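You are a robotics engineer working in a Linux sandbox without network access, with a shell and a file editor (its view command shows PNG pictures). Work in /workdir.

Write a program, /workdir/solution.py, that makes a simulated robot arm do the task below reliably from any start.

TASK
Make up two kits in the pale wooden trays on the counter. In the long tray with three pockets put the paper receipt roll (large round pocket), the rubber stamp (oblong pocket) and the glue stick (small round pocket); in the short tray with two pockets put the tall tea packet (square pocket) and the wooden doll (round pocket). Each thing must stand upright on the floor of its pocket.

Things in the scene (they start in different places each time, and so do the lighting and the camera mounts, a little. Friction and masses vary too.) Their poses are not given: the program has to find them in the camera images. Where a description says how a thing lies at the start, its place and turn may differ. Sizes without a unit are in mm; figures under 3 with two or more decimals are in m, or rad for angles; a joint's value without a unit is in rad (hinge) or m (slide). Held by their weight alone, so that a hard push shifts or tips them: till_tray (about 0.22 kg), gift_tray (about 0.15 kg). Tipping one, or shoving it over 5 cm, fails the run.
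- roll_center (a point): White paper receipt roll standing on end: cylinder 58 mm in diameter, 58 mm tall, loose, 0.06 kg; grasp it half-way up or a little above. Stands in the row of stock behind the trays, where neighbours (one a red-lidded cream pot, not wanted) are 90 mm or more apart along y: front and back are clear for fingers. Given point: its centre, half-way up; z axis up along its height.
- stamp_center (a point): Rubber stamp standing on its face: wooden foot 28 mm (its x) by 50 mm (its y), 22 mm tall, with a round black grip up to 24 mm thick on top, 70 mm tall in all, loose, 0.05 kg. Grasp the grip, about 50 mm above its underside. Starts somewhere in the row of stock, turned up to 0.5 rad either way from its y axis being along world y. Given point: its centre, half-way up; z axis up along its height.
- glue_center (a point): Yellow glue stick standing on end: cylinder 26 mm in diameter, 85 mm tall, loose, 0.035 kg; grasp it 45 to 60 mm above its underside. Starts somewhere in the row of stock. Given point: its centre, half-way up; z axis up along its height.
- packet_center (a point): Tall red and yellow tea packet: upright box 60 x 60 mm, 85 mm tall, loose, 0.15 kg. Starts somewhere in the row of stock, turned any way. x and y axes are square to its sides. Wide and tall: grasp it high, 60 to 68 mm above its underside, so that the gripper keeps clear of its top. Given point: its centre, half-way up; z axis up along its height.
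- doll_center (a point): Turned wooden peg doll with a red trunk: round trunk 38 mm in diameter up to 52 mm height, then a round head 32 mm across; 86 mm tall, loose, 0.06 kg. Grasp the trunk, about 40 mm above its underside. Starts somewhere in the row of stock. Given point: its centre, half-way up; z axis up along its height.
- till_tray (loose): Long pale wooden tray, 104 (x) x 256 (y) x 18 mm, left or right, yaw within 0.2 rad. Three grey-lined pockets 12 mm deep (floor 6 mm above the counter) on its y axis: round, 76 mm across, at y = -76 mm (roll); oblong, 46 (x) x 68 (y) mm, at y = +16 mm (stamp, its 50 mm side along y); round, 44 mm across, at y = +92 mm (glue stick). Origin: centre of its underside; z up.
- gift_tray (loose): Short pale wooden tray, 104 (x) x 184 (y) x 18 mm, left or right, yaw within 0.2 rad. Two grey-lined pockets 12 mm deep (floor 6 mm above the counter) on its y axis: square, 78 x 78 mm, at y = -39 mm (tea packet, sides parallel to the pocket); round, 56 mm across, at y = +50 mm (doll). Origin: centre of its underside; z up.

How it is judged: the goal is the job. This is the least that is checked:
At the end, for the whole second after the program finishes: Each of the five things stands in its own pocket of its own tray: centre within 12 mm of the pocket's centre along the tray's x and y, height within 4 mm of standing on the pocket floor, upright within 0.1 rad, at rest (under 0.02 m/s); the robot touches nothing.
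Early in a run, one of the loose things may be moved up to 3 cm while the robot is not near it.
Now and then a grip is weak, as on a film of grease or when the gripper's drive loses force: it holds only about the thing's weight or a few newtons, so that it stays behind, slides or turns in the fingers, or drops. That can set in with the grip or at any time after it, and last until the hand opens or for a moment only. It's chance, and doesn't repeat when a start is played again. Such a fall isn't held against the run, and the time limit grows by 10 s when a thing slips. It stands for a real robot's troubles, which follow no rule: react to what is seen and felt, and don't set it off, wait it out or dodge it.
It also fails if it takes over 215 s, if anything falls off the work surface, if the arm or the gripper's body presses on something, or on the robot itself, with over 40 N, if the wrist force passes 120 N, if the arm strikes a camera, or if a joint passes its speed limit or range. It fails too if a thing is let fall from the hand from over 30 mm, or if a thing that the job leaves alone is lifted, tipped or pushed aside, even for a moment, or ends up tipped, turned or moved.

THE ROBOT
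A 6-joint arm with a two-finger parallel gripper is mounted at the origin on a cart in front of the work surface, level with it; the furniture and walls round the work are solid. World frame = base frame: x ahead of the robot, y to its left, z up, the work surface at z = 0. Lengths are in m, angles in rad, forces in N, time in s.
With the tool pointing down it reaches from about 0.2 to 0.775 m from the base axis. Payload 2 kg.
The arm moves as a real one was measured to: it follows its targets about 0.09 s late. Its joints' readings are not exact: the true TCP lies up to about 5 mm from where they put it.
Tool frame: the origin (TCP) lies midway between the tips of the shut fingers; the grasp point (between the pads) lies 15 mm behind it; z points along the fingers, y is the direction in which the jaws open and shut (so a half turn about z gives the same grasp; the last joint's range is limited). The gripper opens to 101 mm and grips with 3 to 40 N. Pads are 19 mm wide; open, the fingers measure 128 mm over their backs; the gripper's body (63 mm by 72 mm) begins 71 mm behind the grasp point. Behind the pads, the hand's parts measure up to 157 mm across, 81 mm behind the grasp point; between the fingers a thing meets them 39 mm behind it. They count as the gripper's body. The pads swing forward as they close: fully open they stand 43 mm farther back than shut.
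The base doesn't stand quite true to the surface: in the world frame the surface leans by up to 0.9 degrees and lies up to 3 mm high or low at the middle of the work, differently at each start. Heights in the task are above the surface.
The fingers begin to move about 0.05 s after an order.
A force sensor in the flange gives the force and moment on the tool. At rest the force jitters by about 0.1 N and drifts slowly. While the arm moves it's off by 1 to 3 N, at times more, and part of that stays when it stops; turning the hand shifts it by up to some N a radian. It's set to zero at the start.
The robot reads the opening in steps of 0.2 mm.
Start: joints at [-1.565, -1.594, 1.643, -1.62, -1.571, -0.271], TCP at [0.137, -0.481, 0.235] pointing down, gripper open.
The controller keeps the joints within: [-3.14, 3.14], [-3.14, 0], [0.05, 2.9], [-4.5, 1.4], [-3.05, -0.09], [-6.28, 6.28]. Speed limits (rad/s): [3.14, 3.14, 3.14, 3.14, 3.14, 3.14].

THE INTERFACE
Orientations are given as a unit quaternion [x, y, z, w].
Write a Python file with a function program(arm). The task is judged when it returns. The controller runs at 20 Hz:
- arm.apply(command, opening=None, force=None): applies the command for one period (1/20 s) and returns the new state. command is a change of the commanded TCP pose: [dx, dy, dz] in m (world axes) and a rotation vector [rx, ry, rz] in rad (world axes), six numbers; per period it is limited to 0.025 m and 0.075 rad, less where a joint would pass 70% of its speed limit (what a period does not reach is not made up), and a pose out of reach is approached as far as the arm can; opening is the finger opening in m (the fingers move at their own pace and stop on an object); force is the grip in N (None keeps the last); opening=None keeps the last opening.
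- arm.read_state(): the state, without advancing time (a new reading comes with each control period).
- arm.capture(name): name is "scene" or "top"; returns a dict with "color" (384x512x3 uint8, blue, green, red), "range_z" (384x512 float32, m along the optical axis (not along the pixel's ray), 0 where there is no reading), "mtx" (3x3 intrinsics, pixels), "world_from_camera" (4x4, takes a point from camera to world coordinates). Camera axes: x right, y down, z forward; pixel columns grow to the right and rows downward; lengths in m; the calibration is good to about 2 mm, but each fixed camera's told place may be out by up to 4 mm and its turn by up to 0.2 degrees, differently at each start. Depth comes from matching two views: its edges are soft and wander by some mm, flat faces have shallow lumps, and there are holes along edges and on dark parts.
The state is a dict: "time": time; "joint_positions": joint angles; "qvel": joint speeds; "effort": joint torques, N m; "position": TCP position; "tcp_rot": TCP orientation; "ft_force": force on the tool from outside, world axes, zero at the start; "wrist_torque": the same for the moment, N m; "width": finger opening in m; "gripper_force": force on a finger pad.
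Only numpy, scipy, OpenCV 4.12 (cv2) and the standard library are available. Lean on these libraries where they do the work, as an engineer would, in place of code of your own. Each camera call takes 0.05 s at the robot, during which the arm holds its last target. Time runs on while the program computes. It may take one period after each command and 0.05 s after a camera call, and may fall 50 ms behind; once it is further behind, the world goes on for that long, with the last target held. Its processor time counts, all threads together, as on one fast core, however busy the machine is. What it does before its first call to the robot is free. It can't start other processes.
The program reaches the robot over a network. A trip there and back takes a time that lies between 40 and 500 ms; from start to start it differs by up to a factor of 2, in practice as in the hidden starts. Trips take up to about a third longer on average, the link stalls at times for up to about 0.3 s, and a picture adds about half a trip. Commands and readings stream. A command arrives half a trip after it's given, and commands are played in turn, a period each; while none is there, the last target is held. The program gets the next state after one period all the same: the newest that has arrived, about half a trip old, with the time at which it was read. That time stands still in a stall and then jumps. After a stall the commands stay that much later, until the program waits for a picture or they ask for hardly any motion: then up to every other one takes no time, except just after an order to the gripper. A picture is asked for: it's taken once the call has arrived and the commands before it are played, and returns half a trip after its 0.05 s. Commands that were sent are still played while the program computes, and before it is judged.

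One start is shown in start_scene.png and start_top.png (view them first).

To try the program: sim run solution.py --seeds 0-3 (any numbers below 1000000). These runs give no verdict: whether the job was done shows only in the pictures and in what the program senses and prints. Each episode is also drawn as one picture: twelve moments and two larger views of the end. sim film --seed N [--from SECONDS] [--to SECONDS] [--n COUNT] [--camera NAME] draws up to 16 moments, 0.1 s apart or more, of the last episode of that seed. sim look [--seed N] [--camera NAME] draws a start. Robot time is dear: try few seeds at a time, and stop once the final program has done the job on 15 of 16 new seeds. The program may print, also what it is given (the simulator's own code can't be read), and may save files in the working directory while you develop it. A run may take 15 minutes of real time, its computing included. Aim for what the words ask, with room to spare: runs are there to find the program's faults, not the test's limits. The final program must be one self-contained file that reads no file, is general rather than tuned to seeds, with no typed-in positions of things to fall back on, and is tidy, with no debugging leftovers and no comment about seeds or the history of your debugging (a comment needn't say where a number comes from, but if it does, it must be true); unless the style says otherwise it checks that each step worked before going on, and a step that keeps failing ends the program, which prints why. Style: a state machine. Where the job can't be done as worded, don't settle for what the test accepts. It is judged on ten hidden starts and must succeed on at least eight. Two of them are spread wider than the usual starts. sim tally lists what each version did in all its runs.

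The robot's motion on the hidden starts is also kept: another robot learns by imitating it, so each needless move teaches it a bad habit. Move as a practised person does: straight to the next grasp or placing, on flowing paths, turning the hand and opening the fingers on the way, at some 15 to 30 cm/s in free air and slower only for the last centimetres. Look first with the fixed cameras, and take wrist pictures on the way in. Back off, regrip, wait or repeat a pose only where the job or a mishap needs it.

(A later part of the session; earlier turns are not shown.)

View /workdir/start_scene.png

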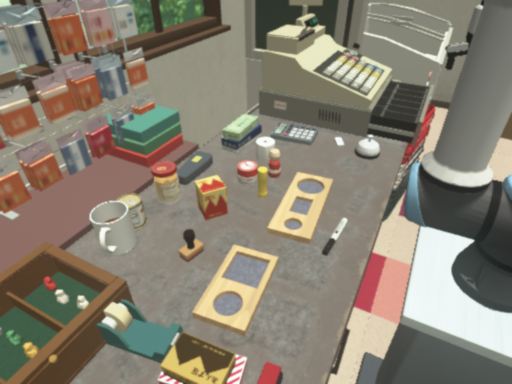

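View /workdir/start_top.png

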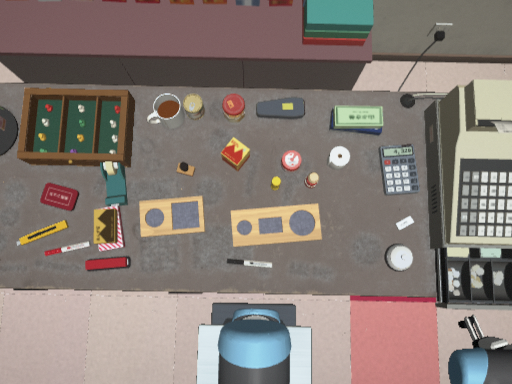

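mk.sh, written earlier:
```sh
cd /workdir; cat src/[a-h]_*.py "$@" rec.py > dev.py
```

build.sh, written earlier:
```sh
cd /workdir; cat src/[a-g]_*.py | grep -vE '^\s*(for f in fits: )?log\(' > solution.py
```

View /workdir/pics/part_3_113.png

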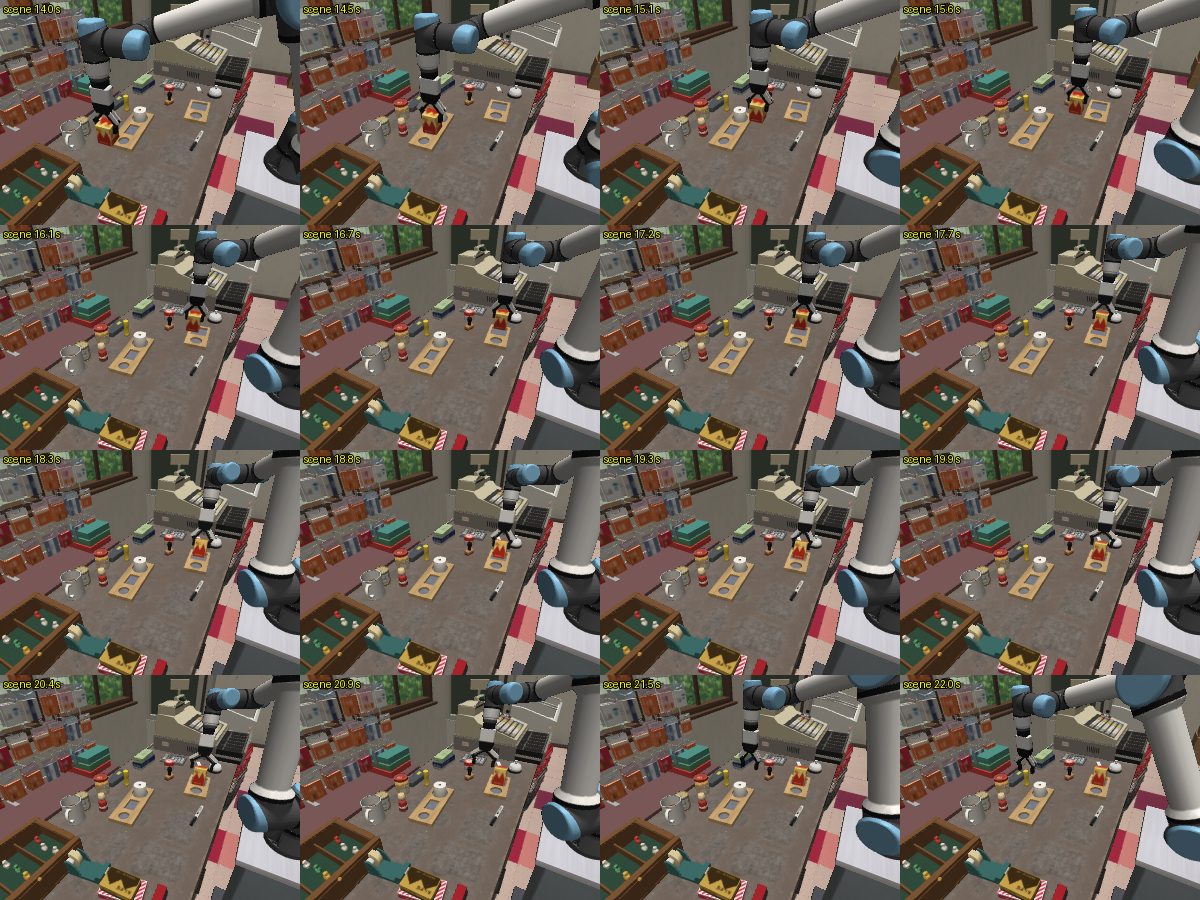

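```bash
cd /workdir && cat > /tmp/e7.py <<'E'
from ed import *
sub('e_world.py',("""            loose = swung if stereo else simplest(slid, swung)
""","""            # A thing tends to hang straight, and a single view shows a swing poorly.
            loose = swung if stereo or swung.quality > max(slid.quality + 0.2, CLEAR) else slid
"""))
E
PYTHONPATH=. python /tmp/e7.py; sh build.sh; awk 'length>120' solution.py; md5sum solution.py; sim run solution.py --seeds 300-303 | cut -c1-200; python ends.py 300 301 302 303
```

View /workdir/pics/z.png

```text
d1bcca08b15a7619105dd1b3972d882f  solution.py
seed 300: ran (45.13 s, 1.43 s of it while the program computed)
  peaks (forces smoothed over 0.04 s; joint_speed as a share of its limit): {'wrist_N': 4.14, 'joint_speed': 0.49}
  printed:
    both kits are made up
seed 301: ran (40.53 s, 0.94 s of it while the program computed)
  peaks (forces smoothed over 0.04 s; joint_speed as a share of its limit): {'wrist_N': 5.25, 'joint_speed': 0.25}
  printed:
    both kits are made up
seed 302: ran (40.65 s, 0.98 s of it while the program computed)
  peaks (forces smoothed over 0.04 s; joint_speed as a share of its limit): {'wrist_N': 5.0, 'joint_speed': 0.34}
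  printed:
    both kits are made up
seed 303: ran (36.34 s, 0.73 s of it while the program computed)
  peaks (forces smoothed over 0.04 s; joint_speed as a share of its limit): {'wrist_N': 4.43, 'joint_speed': 0.3}
  printed:
    both kits are made up
seed 300 drawn, picture: /workdir/pics/film_103_300.png
seed 301 drawn, picture: /workdir/pics/film_103_301.png
seed 302 drawn, picture: /workdir/pics/film_103_302.png
seed 303 drawn, picture: /workdir/pics/film_103_303.png
4 run
```

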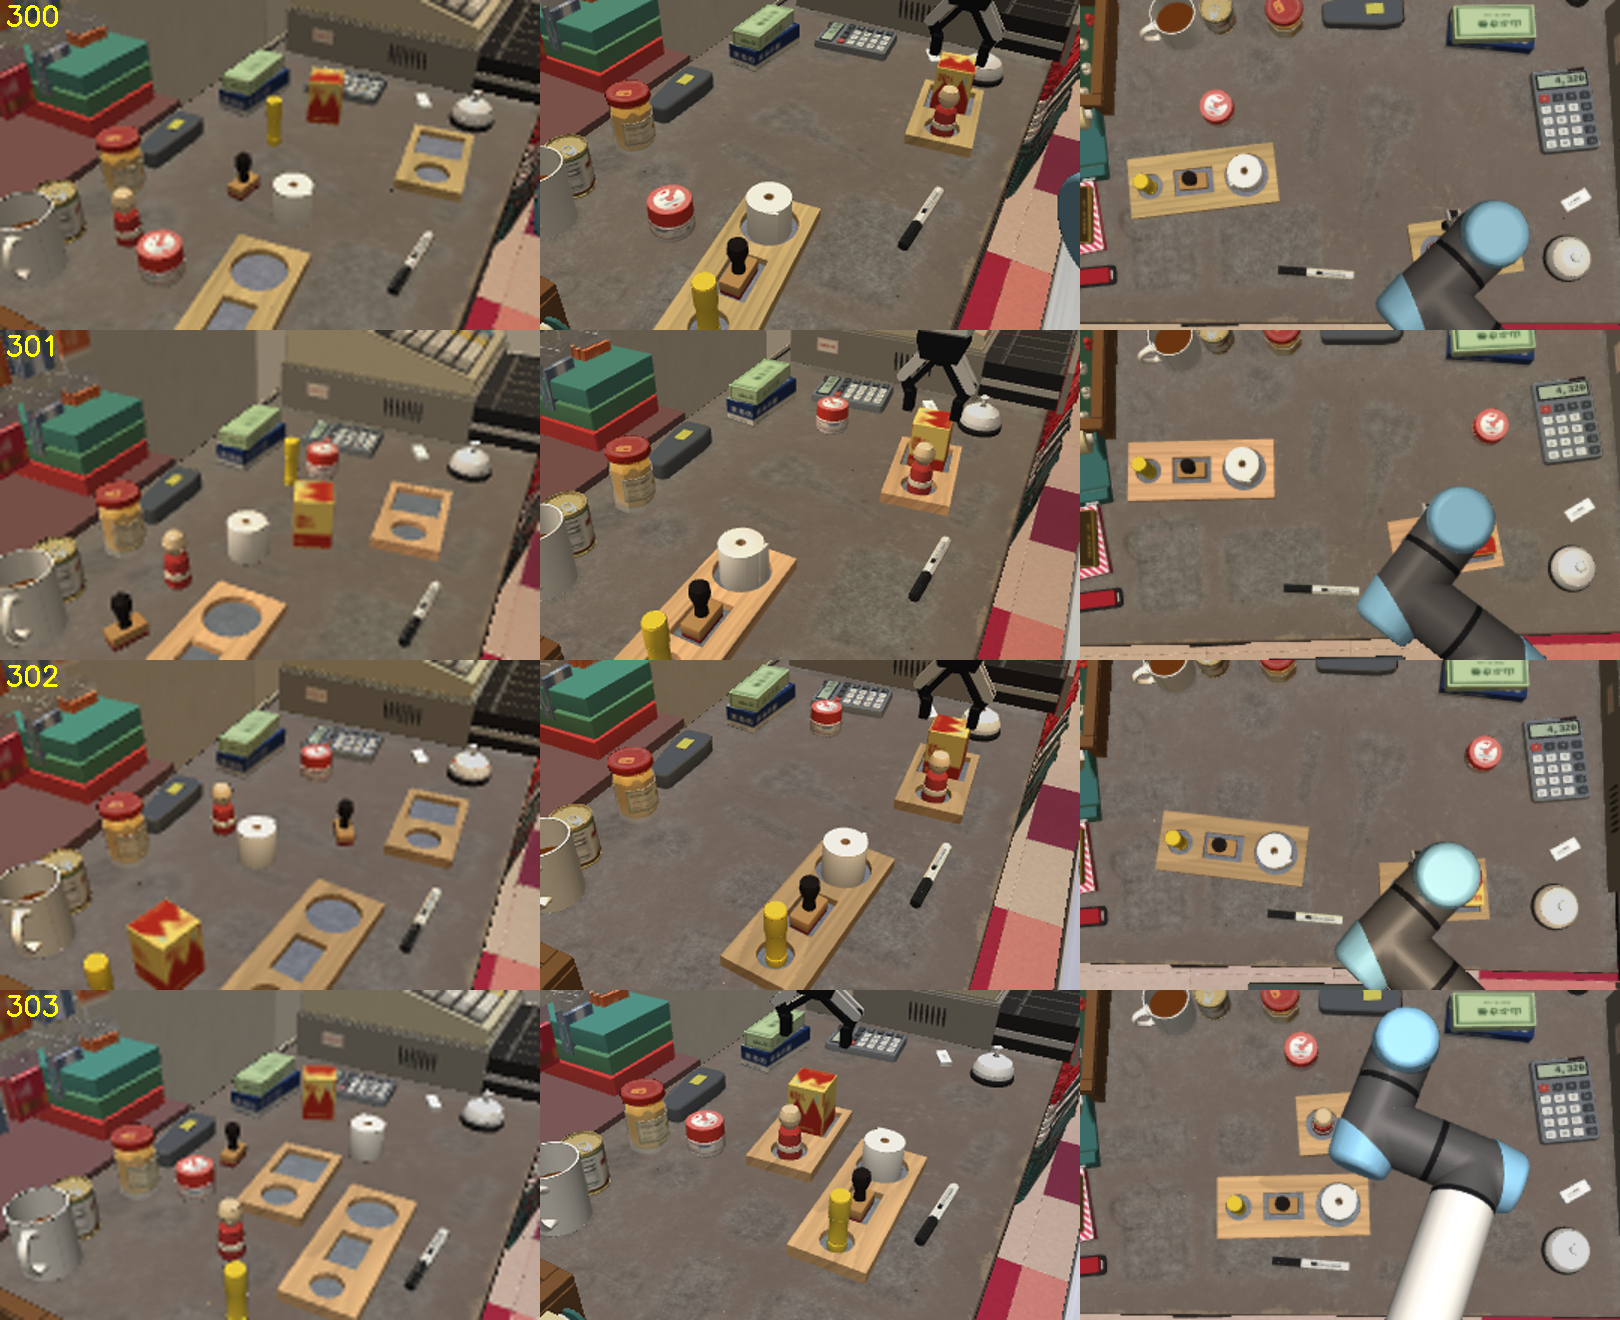

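```bash
cd /workdir && sim run solution.py --seeds 304-307 | cut -c1-200; python ends.py 304 305 306 307
```

View /workdir/pics/z.png

```text
seed 304: ran (44.28 s, 1.15 s of it while the program computed)
  peaks (forces smoothed over 0.04 s; joint_speed as a share of its limit): {'wrist_N': 4.62, 'joint_speed': 0.48}
  printed:
    both kits are made up
seed 305: ran (42.02 s, 1.26 s of it while the program computed)
  peaks (forces smoothed over 0.04 s; joint_speed as a share of its limit): {'wrist_N': 14.3, 'joint_speed': 0.28}
  printed:
    the roll may have shifted in the fingers: feeling for the floor
    both kits are made up
seed 306: ran (47.42 s, 1.07 s of it while the program computed)
  peaks (forces smoothed over 0.04 s; joint_speed as a share of its limit): {'wrist_N': 4.46, 'joint_speed': 0.29}
  printed:
    both kits are made up
seed 307: ran (48.1 s, 0.84 s of it while the program computed)
  peaks (forces smoothed over 0.04 s; joint_speed as a share of its limit): {'wrist_N': 4.75, 'joint_speed': 0.3}
  printed:
    both kits are made up
seed 304 drawn, picture: /workdir/pics/film_107_304.png
seed 305 drawn, picture: /workdir/pics/film_107_305.png
seed 306 drawn, picture: /workdir/pics/film_107_306.png
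seed 307 drawn, picture: /workdir/pics/film_107_307.png
4 run
```

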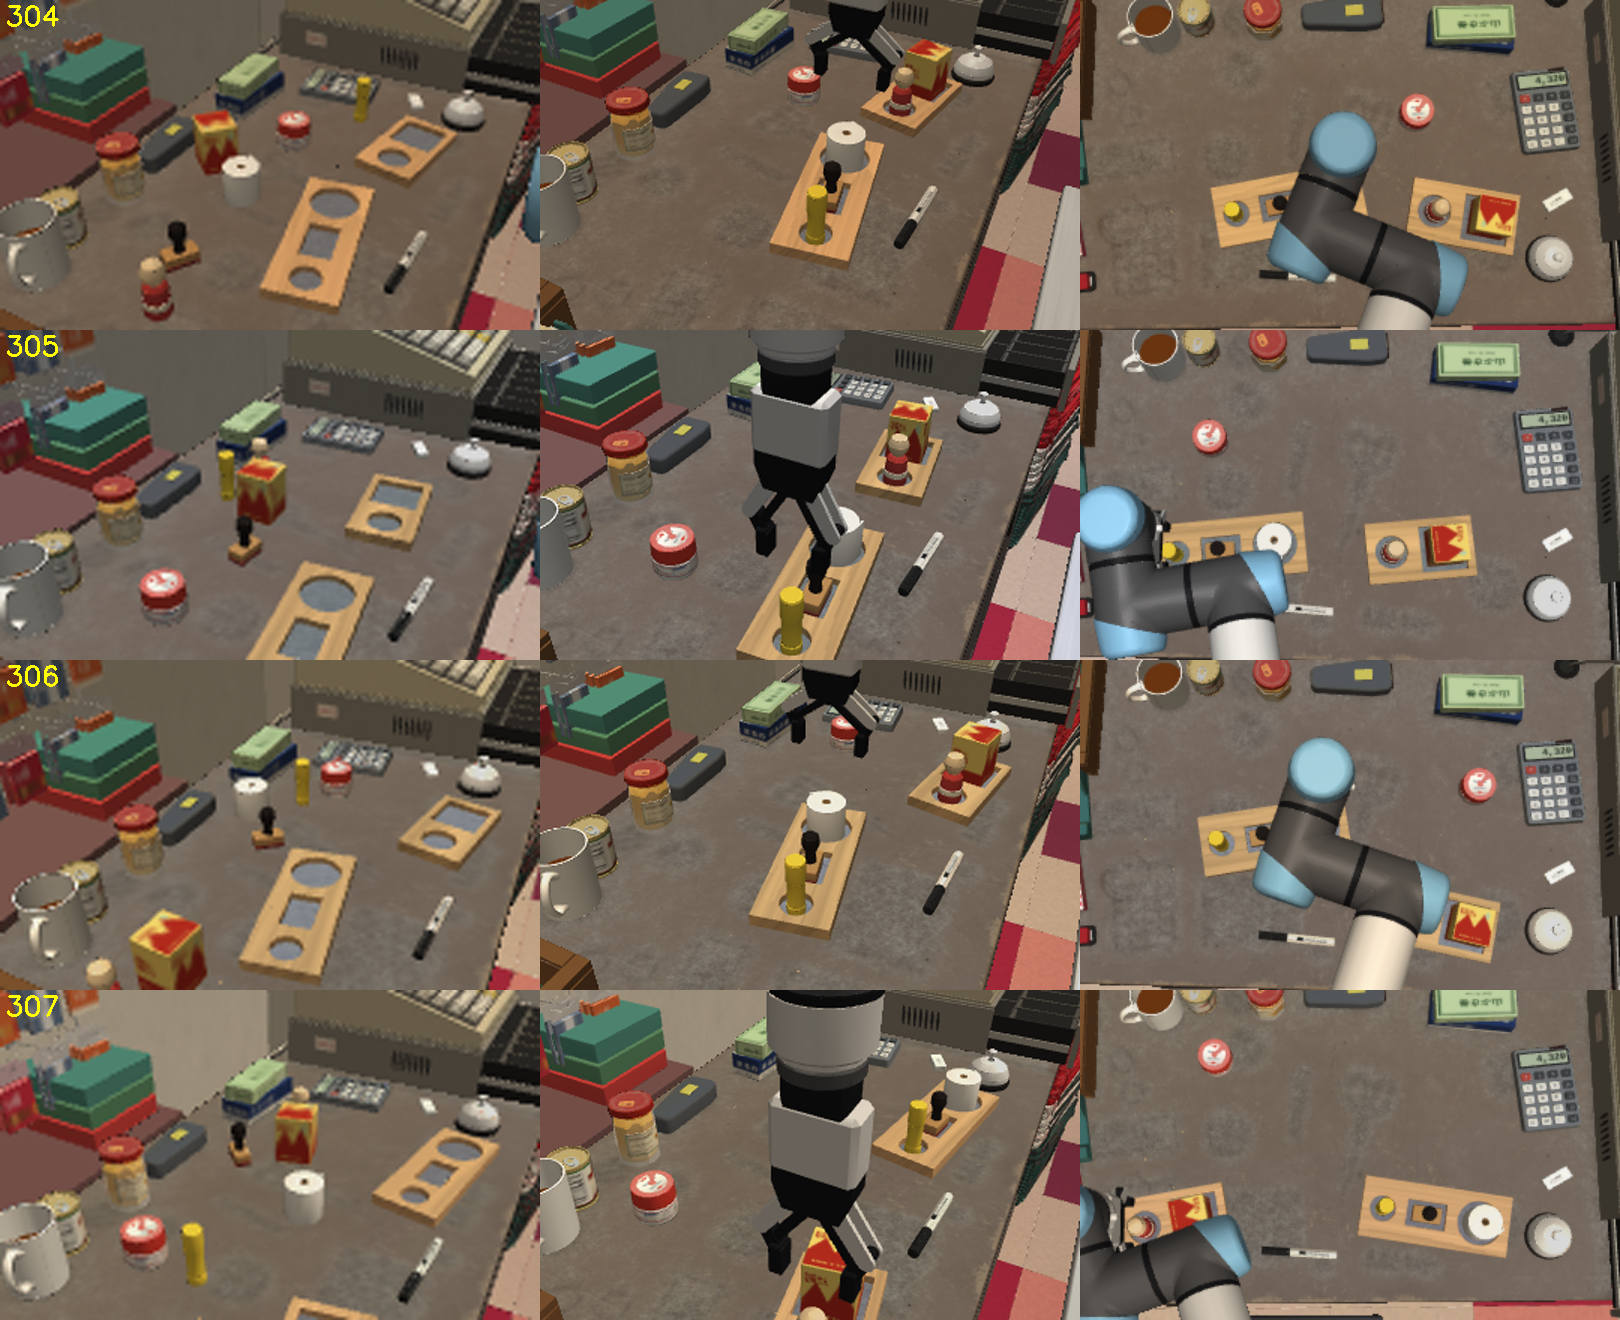

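```bash
cd /workdir && sed -i 's/im\[675+130:675+350,600+130:600+490\]/im[675+130:675+400,600+90:600+530]/; s/,None,fx=1.5,fy=1.5,interpolation=cv2.INTER_CUBIC)$/,(540,330),interpolation=cv2.INTER_CUBIC)/' ends.py; sim run solution.py --seeds 308-311 | cut -c1-200; python ends.py 308 309 310 311
```

View /workdir/pics/z.png

```text
seed 308: ran (46.72 s, 0.97 s of it while the program computed)
  peaks (forces smoothed over 0.04 s; joint_speed as a share of its limit): {'wrist_N': 4.76, 'joint_speed': 0.36}
  printed:
    both kits are made up
seed 309: ran (42.39 s, 0.94 s of it while the program computed)
  peaks (forces smoothed over 0.04 s; joint_speed as a share of its limit): {'wrist_N': 4.92, 'joint_speed': 0.29}
  printed:
    the glue may have shifted in the fingers: feeling for the floor
    both kits are made up
seed 310: ran (42.71 s, 0.92 s of it while the program computed)
  peaks (forces smoothed over 0.04 s; joint_speed as a share of its limit): {'wrist_N': 5.63, 'joint_speed': 0.34}
  printed:
    both kits are made up
seed 311: ran (44.39 s, 0.94 s of it while the program computed)
  peaks (forces smoothed over 0.04 s; joint_speed as a share of its limit): {'wrist_N': 6.7, 'joint_speed': 0.25}
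  printed:
    both kits are made up
seed 308 drawn, picture: /workdir/pics/film_111_308.png
seed 309 drawn, picture: /workdir/pics/film_111_309.png
seed 310 drawn, picture: /workdir/pics/film_111_310.png
seed 311 drawn, picture: /workdir/pics/film_111_311.png
4 run
```

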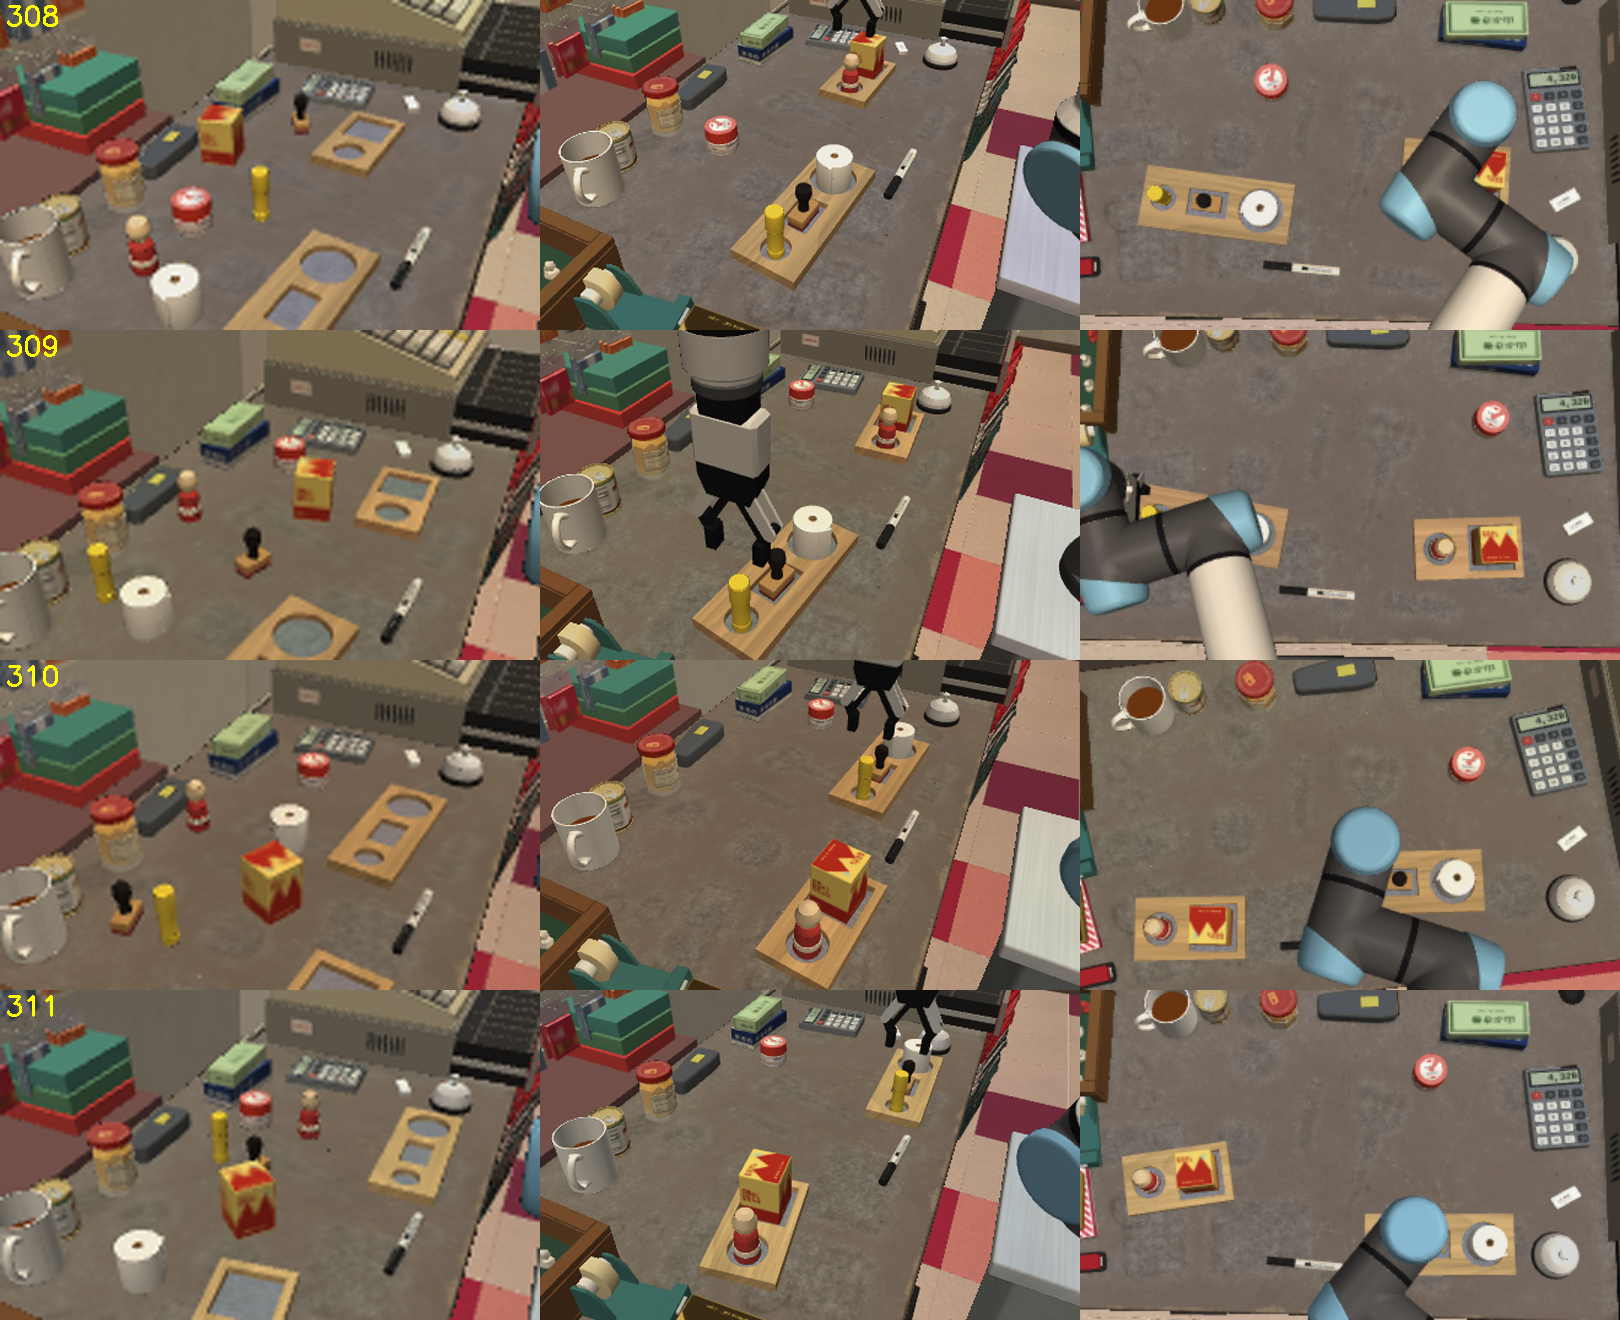

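```bash
cd /workdir && sim run solution.py --seeds 312-315 | cut -c1-200; python ends.py 312 313 314 315
```

View /workdir/pics/z.png

```text
seed 312: ran (47.6 s, 1.39 s of it while the program computed)
  peaks (forces smoothed over 0.04 s; joint_speed as a share of its limit): {'wrist_N': 4.3, 'joint_speed': 0.36}
  printed:
    weak grip on the stamp: gripping again
    the glue may have shifted in the fingers: feeling for the floor
    both kits are made up
seed 313: ran (31.99 s, 0.93 s of it while the program computed)
  peaks (forces smoothed over 0.04 s; joint_speed as a share of its limit): {'wrist_N': 4.51, 'joint_speed': 0.42}
  printed:
    the roll may have shifted in the fingers: feeling for the floor
    stopped: no room to grasp and place: glue
seed 314: ran (46.62 s, 1.92 s of it while the program computed)
  peaks (forces smoothed over 0.04 s; joint_speed as a share of its limit): {'wrist_N': 4.65, 'joint_speed': 0.35}
  printed:
    the roll may have shifted in the fingers: feeling for the floor
    both kits are made up
seed 315: ran (41.37 s, 0.99 s of it while the program computed)
  peaks (forces smoothed over 0.04 s; joint_speed as a share of its limit): {'wrist_N': 5.15, 'joint_speed': 0.35}
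  printed:
    both kits are made up
seed 312 drawn, picture: /workdir/pics/film_115_312.png
seed 313 drawn, picture: /workdir/pics/film_115_313.png
seed 314 drawn, picture: /workdir/pics/film_115_314.png
seed 315 drawn, picture: /workdir/pics/film_115_315.png
4 run
```

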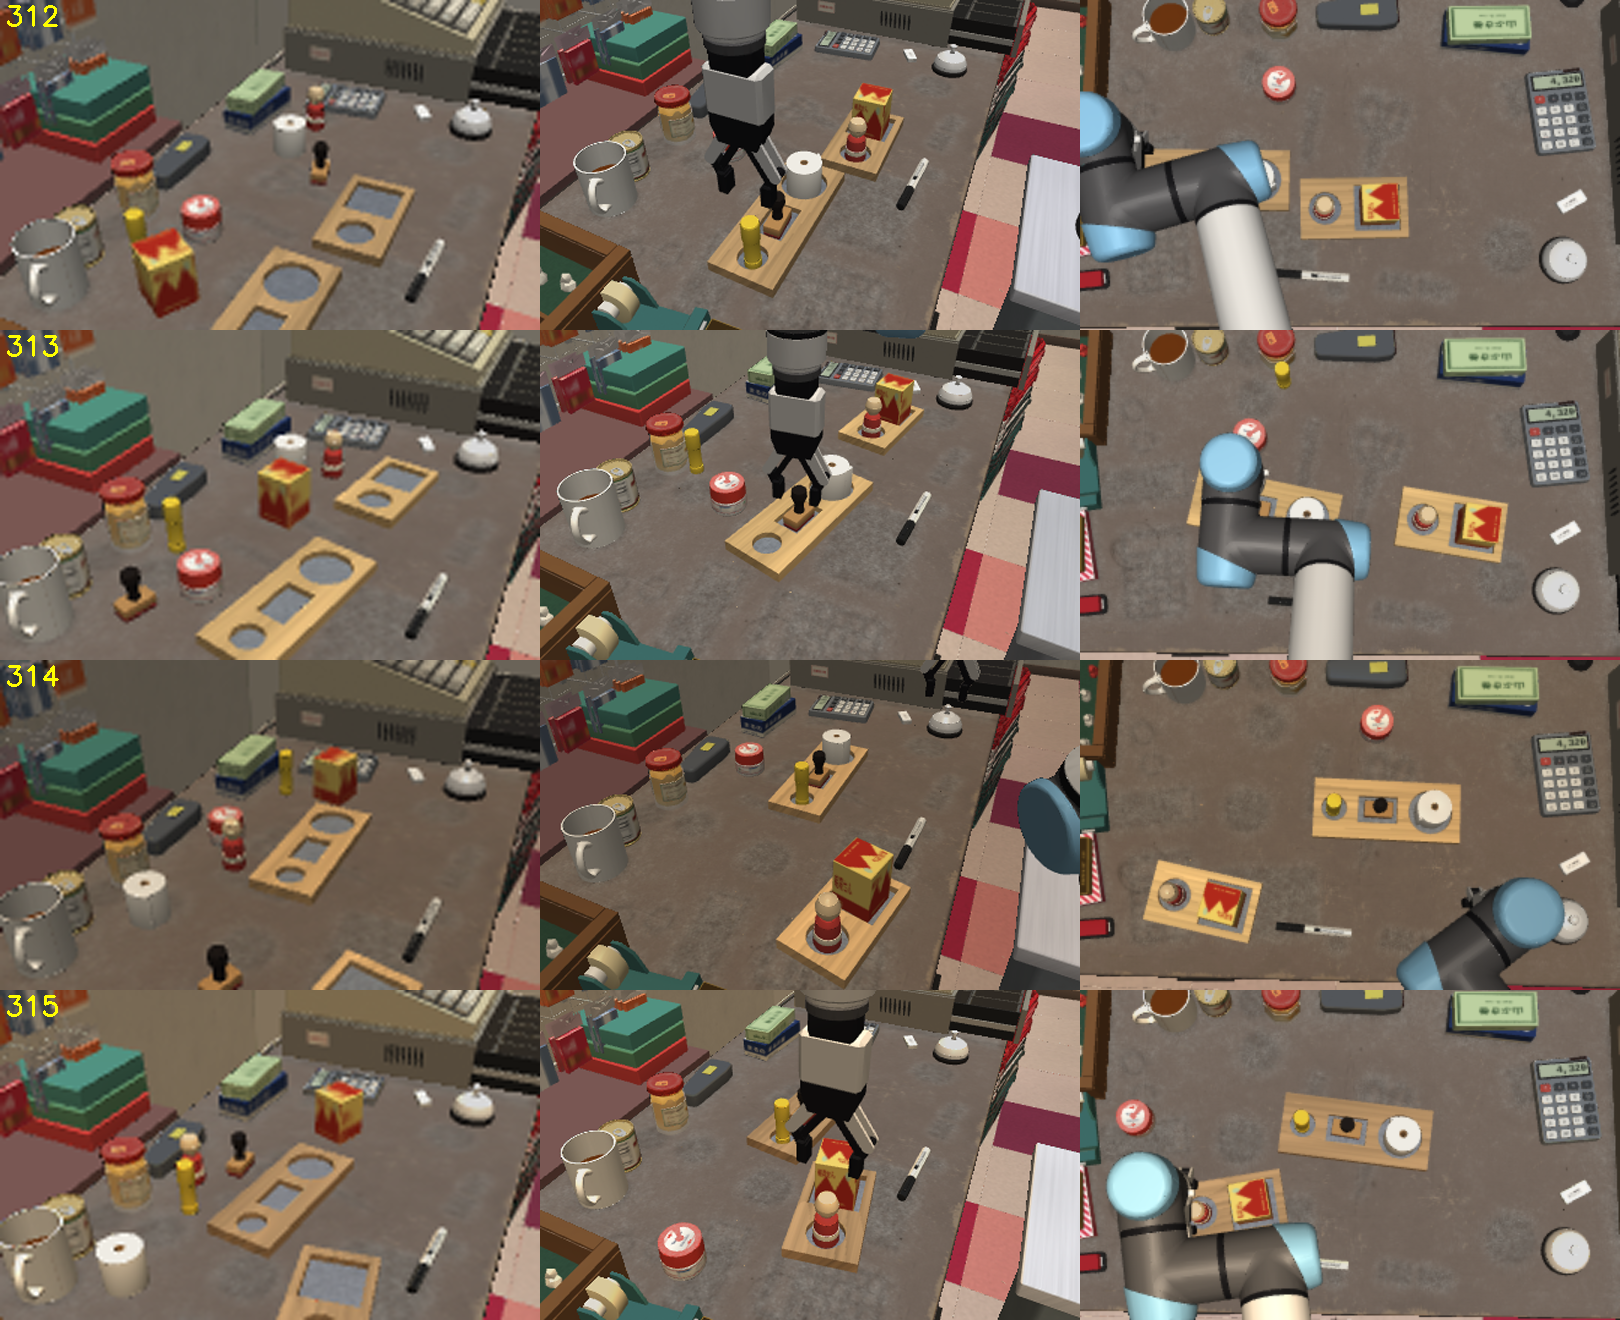

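```bash
cd /workdir && sim run grab.py --seeds 313 | tee /tmp/g313.txt; cat > t14.py <<'E'
from dv import *
import dv,sys
dv.log=lambda *a:None
a=Replay(sys.argv[1]); W=World(Robot(a))
n='glue'; T=W.terrain(n); pose=W.poses[n]; print(pose[:3,3])
for g,w in grips_for(n,pose,T)[:12]:
    print(round(attitude_of(pose@g)[2],2),[int(room_for_hand(T,pose@g,w,w+gap)/MM) for gap in (APPROACH_GAP,RELEASE_GAP)],T.admits_arm(pose@g))
print(plan_transfer(W,n,pocket_goals) is not None)
c=cells_of(pose[:3,3]); np.set_printoptions(linewidth=220)
print((W.clutter[c[0]+22:c[0]-6:-1,c[1]+16:c[1]-16:-1]*1000).astype(int))
E
python t14.py $(grep -o 'data/s[0-9]*.pkl' /tmp/g313.txt)
```

View /workdir/pics/film_115_313.png

```text
seed 313: ran (2.13 s)
  peaks (forces smoothed over 0.04 s; joint_speed as a share of its limit): {'wrist_N': 0.02, 'joint_speed': 0.0}
  printed:
    data/s34435448.pkl
1 run
[ 0.6978  0.0595 -0.    ]
0.0 [-4, -4] True
0.26 [-4, -4] True
0.52 [-4, -4] True
0.79 [-4, -4] True
1.05 [0, 4] True
1.31 [12, 12] True
1.57 [20, 20] True
1.83 [24, 24] True
2.09 [20, 20] True
2.36 [12, 12] True
2.62 [4, 0] True
2.88 [-4, -4] True
True
[[  0   0   0   0   0  76  85  93  97  97  96  97  99  99  97  96  92  86  77  60  32  17  15   0   0   0   0   0   0  15  22  28]
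 [  0   0   0   0  75  85  90  98  98  98  96  96 100 100  98  96  96  91  80  77  36  19  15   0   0   0   0   0   0  15  17  24]
 [  0   0   0   0  74  90  96  98 100  99  99  99 101 100  98  96  96  92  83  77  33  23  14   0   0   0   0   0   0   0  17  25]
 [  0   0   0   0  40  88  92 100 101 101  99  99  99  99  98  99  97  92  87  78  34  24  12   0   0   0   0   0   0   0  16  20]
 [  0   0   0   0  38  83  96 100 100 101 100 102  99  99  98  99  97  96  89  78  32  23   0   0   0   0   0   0   0   0  11  20]
 [  0   0   0   0  38  76  95  99 100 101 100 101  96  99  97  99  97  95  89  85  34  12   0   0   0   0   0   0   0   0  11  17]
 [  0   0   0   0  18  78  95  99 100 100 100 102  97  99  97  97  95  94  86  74  47  11   0   0   0   0   0   0   0   0   0  12]
 [  0   0   0   0  18  76  94 100 100 101 100 102  98  98  97  97  95  93  85  74  47   0   0   0   0   0   0   0   0   0   0   0]
 [  0   0   0   0   0  75  93  98 100 100  97 100  98  98  97  96  95  91  81  48   0   0   0   0   0   0   0   0   0   0   0   0]
 [  0   0   0   0   0  31  82  93  97  97  97  98  98  98  97  96  93  87  76   0   0   0   0   0   0   0   0   0   0   0   0   0]
 [  0   0   0   0   0   0  76  82  92  96  98  98  98  97  96  94  87  81   0   0   0   0   0   0   0   0   0   0   0   0   0   0]
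 [  0   0   0   0   0   0   0  76  82  95  96  96  96  96  94  82  81   0   0   0   0   0   0   0   0   0   0   0   0   0   0   0]
 [  0   0   0   0   0   0   0   0  65  75  83  92  83  82  73   0   0   0   0   0   0   0   0   0   0   0   0   0   0   0   0   0]
 [  0   0   0   0   0   0   0   0   0   0   0   0   0   0   0   0   0   0   0   0   0   0   0   0   0   0   0   0   0   0   0   0]
 [  0   0   0   0   0   0   0   0   0   0   0   0   0   0   0   0   0   0   0   0   0   0   0   0   0   0   0   0   0   0   0   0]
 [  0   0   0   0   0   0   0   0   0   0   0   0   0   0   0   0   0   0   0   0   0   0   0   0   0   0   0   0   0   0   0   0]
 [  0   0   0   0   0   0   0   0   0   0   0   0   0   0   0   0   0   0   0   0   0   0   0   0   0   0   0   0   0   0   0   0]
 [  0   0   0   0   0   0   0   0   0   0   0   0   0   0   0   0   0   0   0   0   0   0   0   0   0   0   0   0   0   0   0   0]
 [  0   0   0   0   0   0   0   0   0   0   0   0   0   0   0   0   0   0   0   0   0   0   0   0   0   0   0   0   0   0   0   0]
 [  0   0   0   0   0   0   0   0   0   0   0   0   0   0   0   0   0   0   0   0   0   0   0   0   0   0   0   0   0   0   0   0]
 [  0   0   0   0   0   0   0   0   0   0   0   0   0   0   0   0   0   0   0   0   0   0   0   0   0   0   0   0   0   0   0   0]
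 [  0   0   0   0   0   0   0   0   0   0   0   0   0   0   0   0   0   0   0   0   0   0   0   0   0   0   0   0   0   0   0   0]
 [  0   0   0   0   0   0   0   0   0   0   0   0   0   0   0   0   0   0   0   0   0   0   0   0   0   0   0   0   0   0   0   0]
 [  0   0   0   0   0   0   0   0   0   0   0   0   0   0   0   0   0   0   0   0   0   0   0   0   0   0   0   0   0   0   0   0]
 [  0   0   0   0   0   0   0   0   0   0   0   0   0   0   0   0   0   0   0   0   0   0   0   0   0   0   0   0   0   0   0   0]
 [  0   0   0   0   0   0   0   0   0   0   0   0   0   0   0   0   0   0   0   0   0   0   0   0   0   0   0   0   0   0   0   0]
 [  0   0   0   0   0   0   0   0   0   0   0   0   0   0   0   0   0   0   0   0   0   0   0   0   0   0   0   0   0   0   0   0]
 [  0   0   0   0   0   0   0   0   0   0   0   0   0   0   0   0   0   0   0   0   0   0   0   0   0   0   0   0   0   0   0   0]]
```

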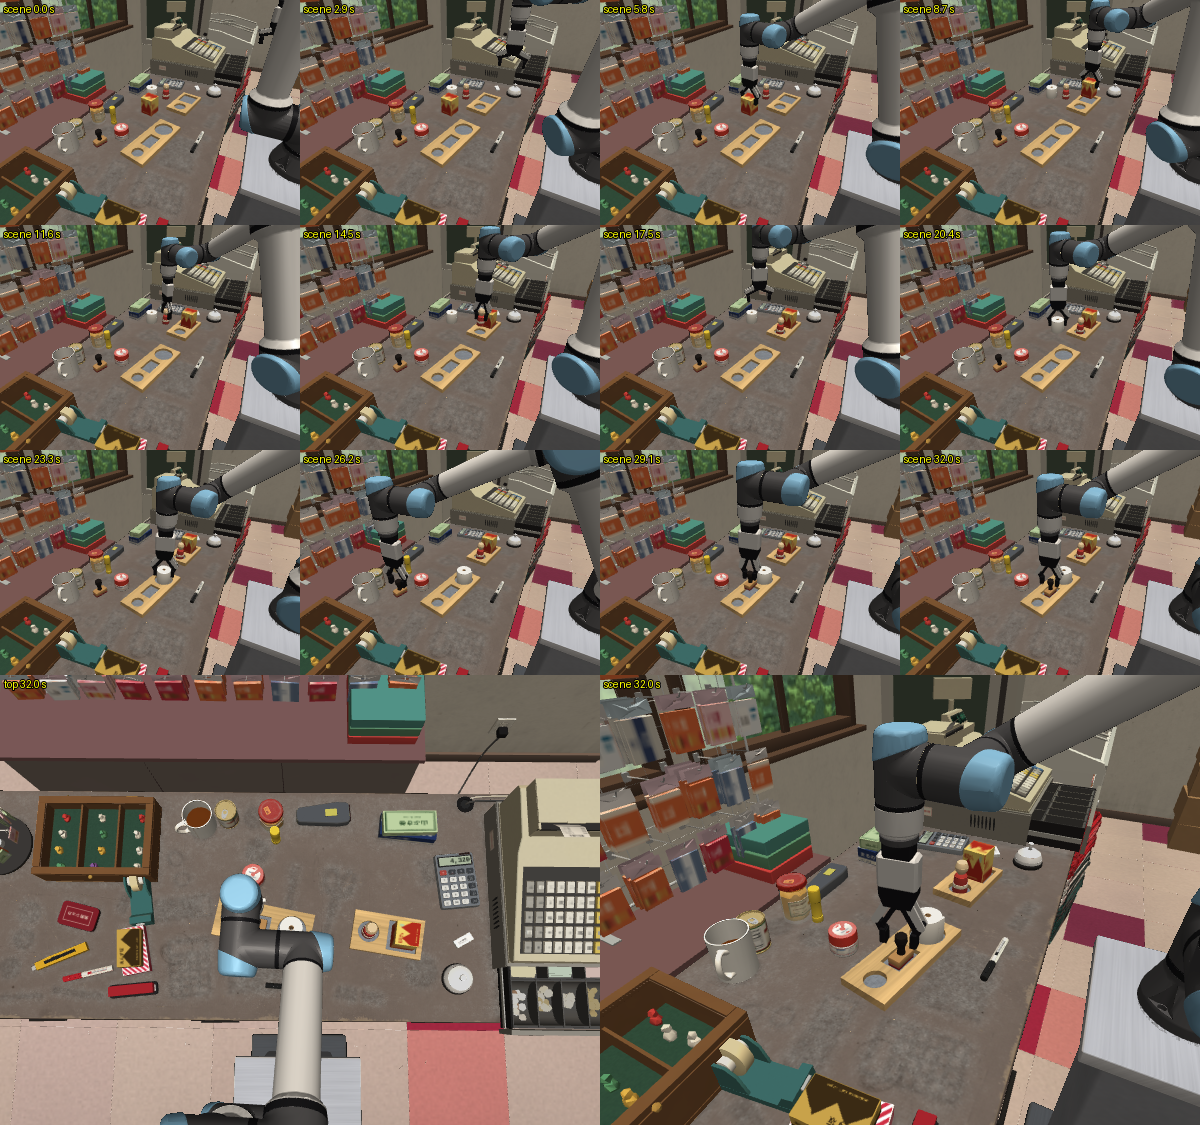

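```bash
cd /workdir && cat > why.py <<'E'

_choose=Job.choose
def _ch(self):
    W=self.world; T=W.terrain('glue'); p=W.poses['glue']
    print('WHY',(p[:2,3]*1000).round(),'goals',len(pocket_goals(W,'glue',T)),'room',max(int(room_for_hand(T,p@g,w,w+RELEASE_GAP)/MM) for g,w in grips_for('glue',p,T)),
      'room fixtures only',max(int(room_for_hand(Terrain(W.fixtures,[]),p@g,w,w+RELEASE_GAP)/MM) for g,w in grips_for('glue',p,T)))
    return _choose(self)
_ch.__name__='choose'; Job.choose=_ch
E
sh mk.sh why.py; sim run dev.py --seeds 313 | grep -v -e '== ' -e 'lowered \[\]' | cut -c1-200
```

```text
seed 313: ran (41.0 s, 1.86 s of it while the program computed)
  peaks (forces smoothed over 0.04 s; joint_speed as a share of its limit): {'wrist_N': 4.49, 'joint_speed': 0.42}
  printed:
    WHY [698.  59.] goals 24 room 24 room fixtures only 24
    plan packet [-0.    -0.    -0.158] [-0.    -0.    -0.163] 0.06 0.094 True
    track glue q0.91 s68 at [721.  66.  -0.] ax [-0.  0.  1.] yaw -0.07 d [23.4  6.5 -0. ] r [-0.   -0.   -0.08] [1.]
    in hand packet q0.81 s84 at [ 456. -266.   39.] ax [-0.  0.  1.] yaw -0.17 d [-0.6  1.8 -4.3] r [-0.   -0.   -0.01] 1
      slid q0.80 s85 at [ 456. -268.   38.] ax [-0.  0.  1.] yaw -0.17 d [ 0.1 -0.1 -5.9] r [-0.    0.   -0.01] swung q0.80 s90 at [ 456. -271.   38.] ax [0.01 0.05 1.  ] yaw -0.17 d [-0.2 -3.5 -5.8] 
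    the packet may have shifted in the fingers: feeling for the floor
    WHY [721.  66.] goals 24 room 0 room fixtures only 0
    plan doll [ 0.     0.    -0.785] [-0. -0. -0.] 0.034 0.068 True
    in hand doll q0.77 s42 at [ 471. -179.   54.] ax [-0.  0.  1.] yaw 0.67 d [ 0.8  0.7 -0.8] r [-0.  0.  0.] 1
    WHY [721.  66.] goals 24 room 0 room fixtures only 0
    plan roll [-0.    -0.     0.785] [-0.    -0.     0.262] 0.058 0.092 True
    the roll has slipped out of the hand
    track roll q0.56 s16 at [ 654. -230.   -0.] ax [-0.  0.  1.] yaw 0.01 d [2.7 5.2 0. ] r [-0.   -0.    0.02] [0.684]
    found roll q0.78 s104 at [ 653. -233.   -0.] ax [-0.  0.  1.] yaw 0.25
    WHY [721.  66.] goals 24 room 0 room fixtures only 0
    plan roll [-0.    -0.     1.047] [-0.    -0.     0.262] 0.058 0.092 True
    in hand roll q0.86 s47 at [475.  22.  43.] ax [-0.  0.  1.] yaw -0.54 d [ 2.8  1.7 -0.8] r [-0. -0. -0.] 1
    WHY [721.  66.] goals 24 room 0 room fixtures only 0
    plan stamp [ 0. -0.  0.] [-0.    -0.     0.156] 0.024 0.058 True
    in hand stamp q0.73 s63 at [489. 110.  40.] ax [-0.  0.  1.] yaw -0.18 d [-0.4 -0.6  0.5] r [-0.    0.    0.02] 1
    WHY [721.  66.] goals 24 room 0 room fixtures only 0
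    stopped: no room to grasp and place: glue
    LOG data/r34768495.pkl
seed 313 drawn, picture: /workdir/pics/film_117_313.png
1 run
```

```bash
cd /workdir && md5sum solution.py; grep -nE 'seed|debug|open\(|log\(|pickle|TODO' solution.py; grep -n '^import\|^from' solution.py; grep -n 'print(' solution.py | cut -c1-130; sim tally | tail -40 | cut -c1-260
```

```text
d1bcca08b15a7619105dd1b3972d882f  solution.py
9:from collections import Counter, namedtuple
10:from functools import cache, cached_property
11:from itertools import combinations, islice, permutations
13:import cv2
14:import numpy as np
15:from scipy import ndimage
16:from scipy.spatial import ConvexHull
17:from scipy.spatial.transform import Rotation, Slerp
1217:            print(reason)
1271:            print(f"missed the {self.name}")
1288:            print(f"weak grip on the {self.name}: gripping again")
1320:            print(f"the {self.name} may have shifted in the fingers: feeling for the floor")
1338:            print(f"the {self.name} has caught on something: lifting it for another look")
1361:            print(f"the {self.name} has slid, but is still in the hand")
1364:        print(f"the {self.name} has slipped out of the hand")
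1418:        print("both kits are made up")
1429:        print(f"stopped: {reason}")
versions 1-6: 74 runs
version 7, dev.py: 2 runs, on seeds 5-6; peak wrist force 95 N, highest fall 48 mm, largest shift of a thing to be left alone 8 mm
version 8, dev.py: 4 runs, on seeds 14-15,20,26; peak wrist force 57 N, highest fall 0 mm, largest shift of a thing to be left alone 0 mm
version 9, dev.py: 3 runs, on seeds 6-8; peak wrist force 36 N, highest fall 42 mm, largest shift of a thing to be left alone 0 mm
version 10, dev.py: 2 runs, on seeds 8-9; peak wrist force 46 N, highest fall 50 mm, largest shift of a thing to be left alone 0 mm
version 11, solution.py: 4 runs, on seeds 100-103; peak wrist force 51 N, highest fall 0 mm, largest shift of a thing to be left alone 0 mm
version 12, dev.py: 1 runs, on seeds 103; peak wrist force 6 N, highest fall 0 mm, largest shift of a thing to be left alone 0 mm
version 13, dev.py: 1 runs, on seeds 103; peak wrist force 11 N, highest fall 1 mm, largest shift of a thing to be left alone 0 mm
version 14, solution.py: 4 runs, on seeds 110-113; peak wrist force 6 N, highest fall 1 mm, largest shift of a thing to be left alone 0 mm
version 15, dev.py: 1 runs, on seeds 113; peak wrist force 0 N, highest fall 0 mm, largest shift of a thing to be left alone 0 mm
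version 16, dev.py: 4 runs, on seeds 113,207,212,224; peak wrist force 6 N, highest fall 0 mm, largest shift of a thing to be left alone 0 mm
version 17, solution.py as it stands: 16 runs, on seeds 300-315; peak wrist force 14 N, highest fall 1 mm, largest shift of a thing to be left alone 0 mm
version 18, dev.py: 1 runs, on seeds 313; peak wrist force 4 N, highest fall 0 mm, largest shift of a thing to be left alone 0 mm
```

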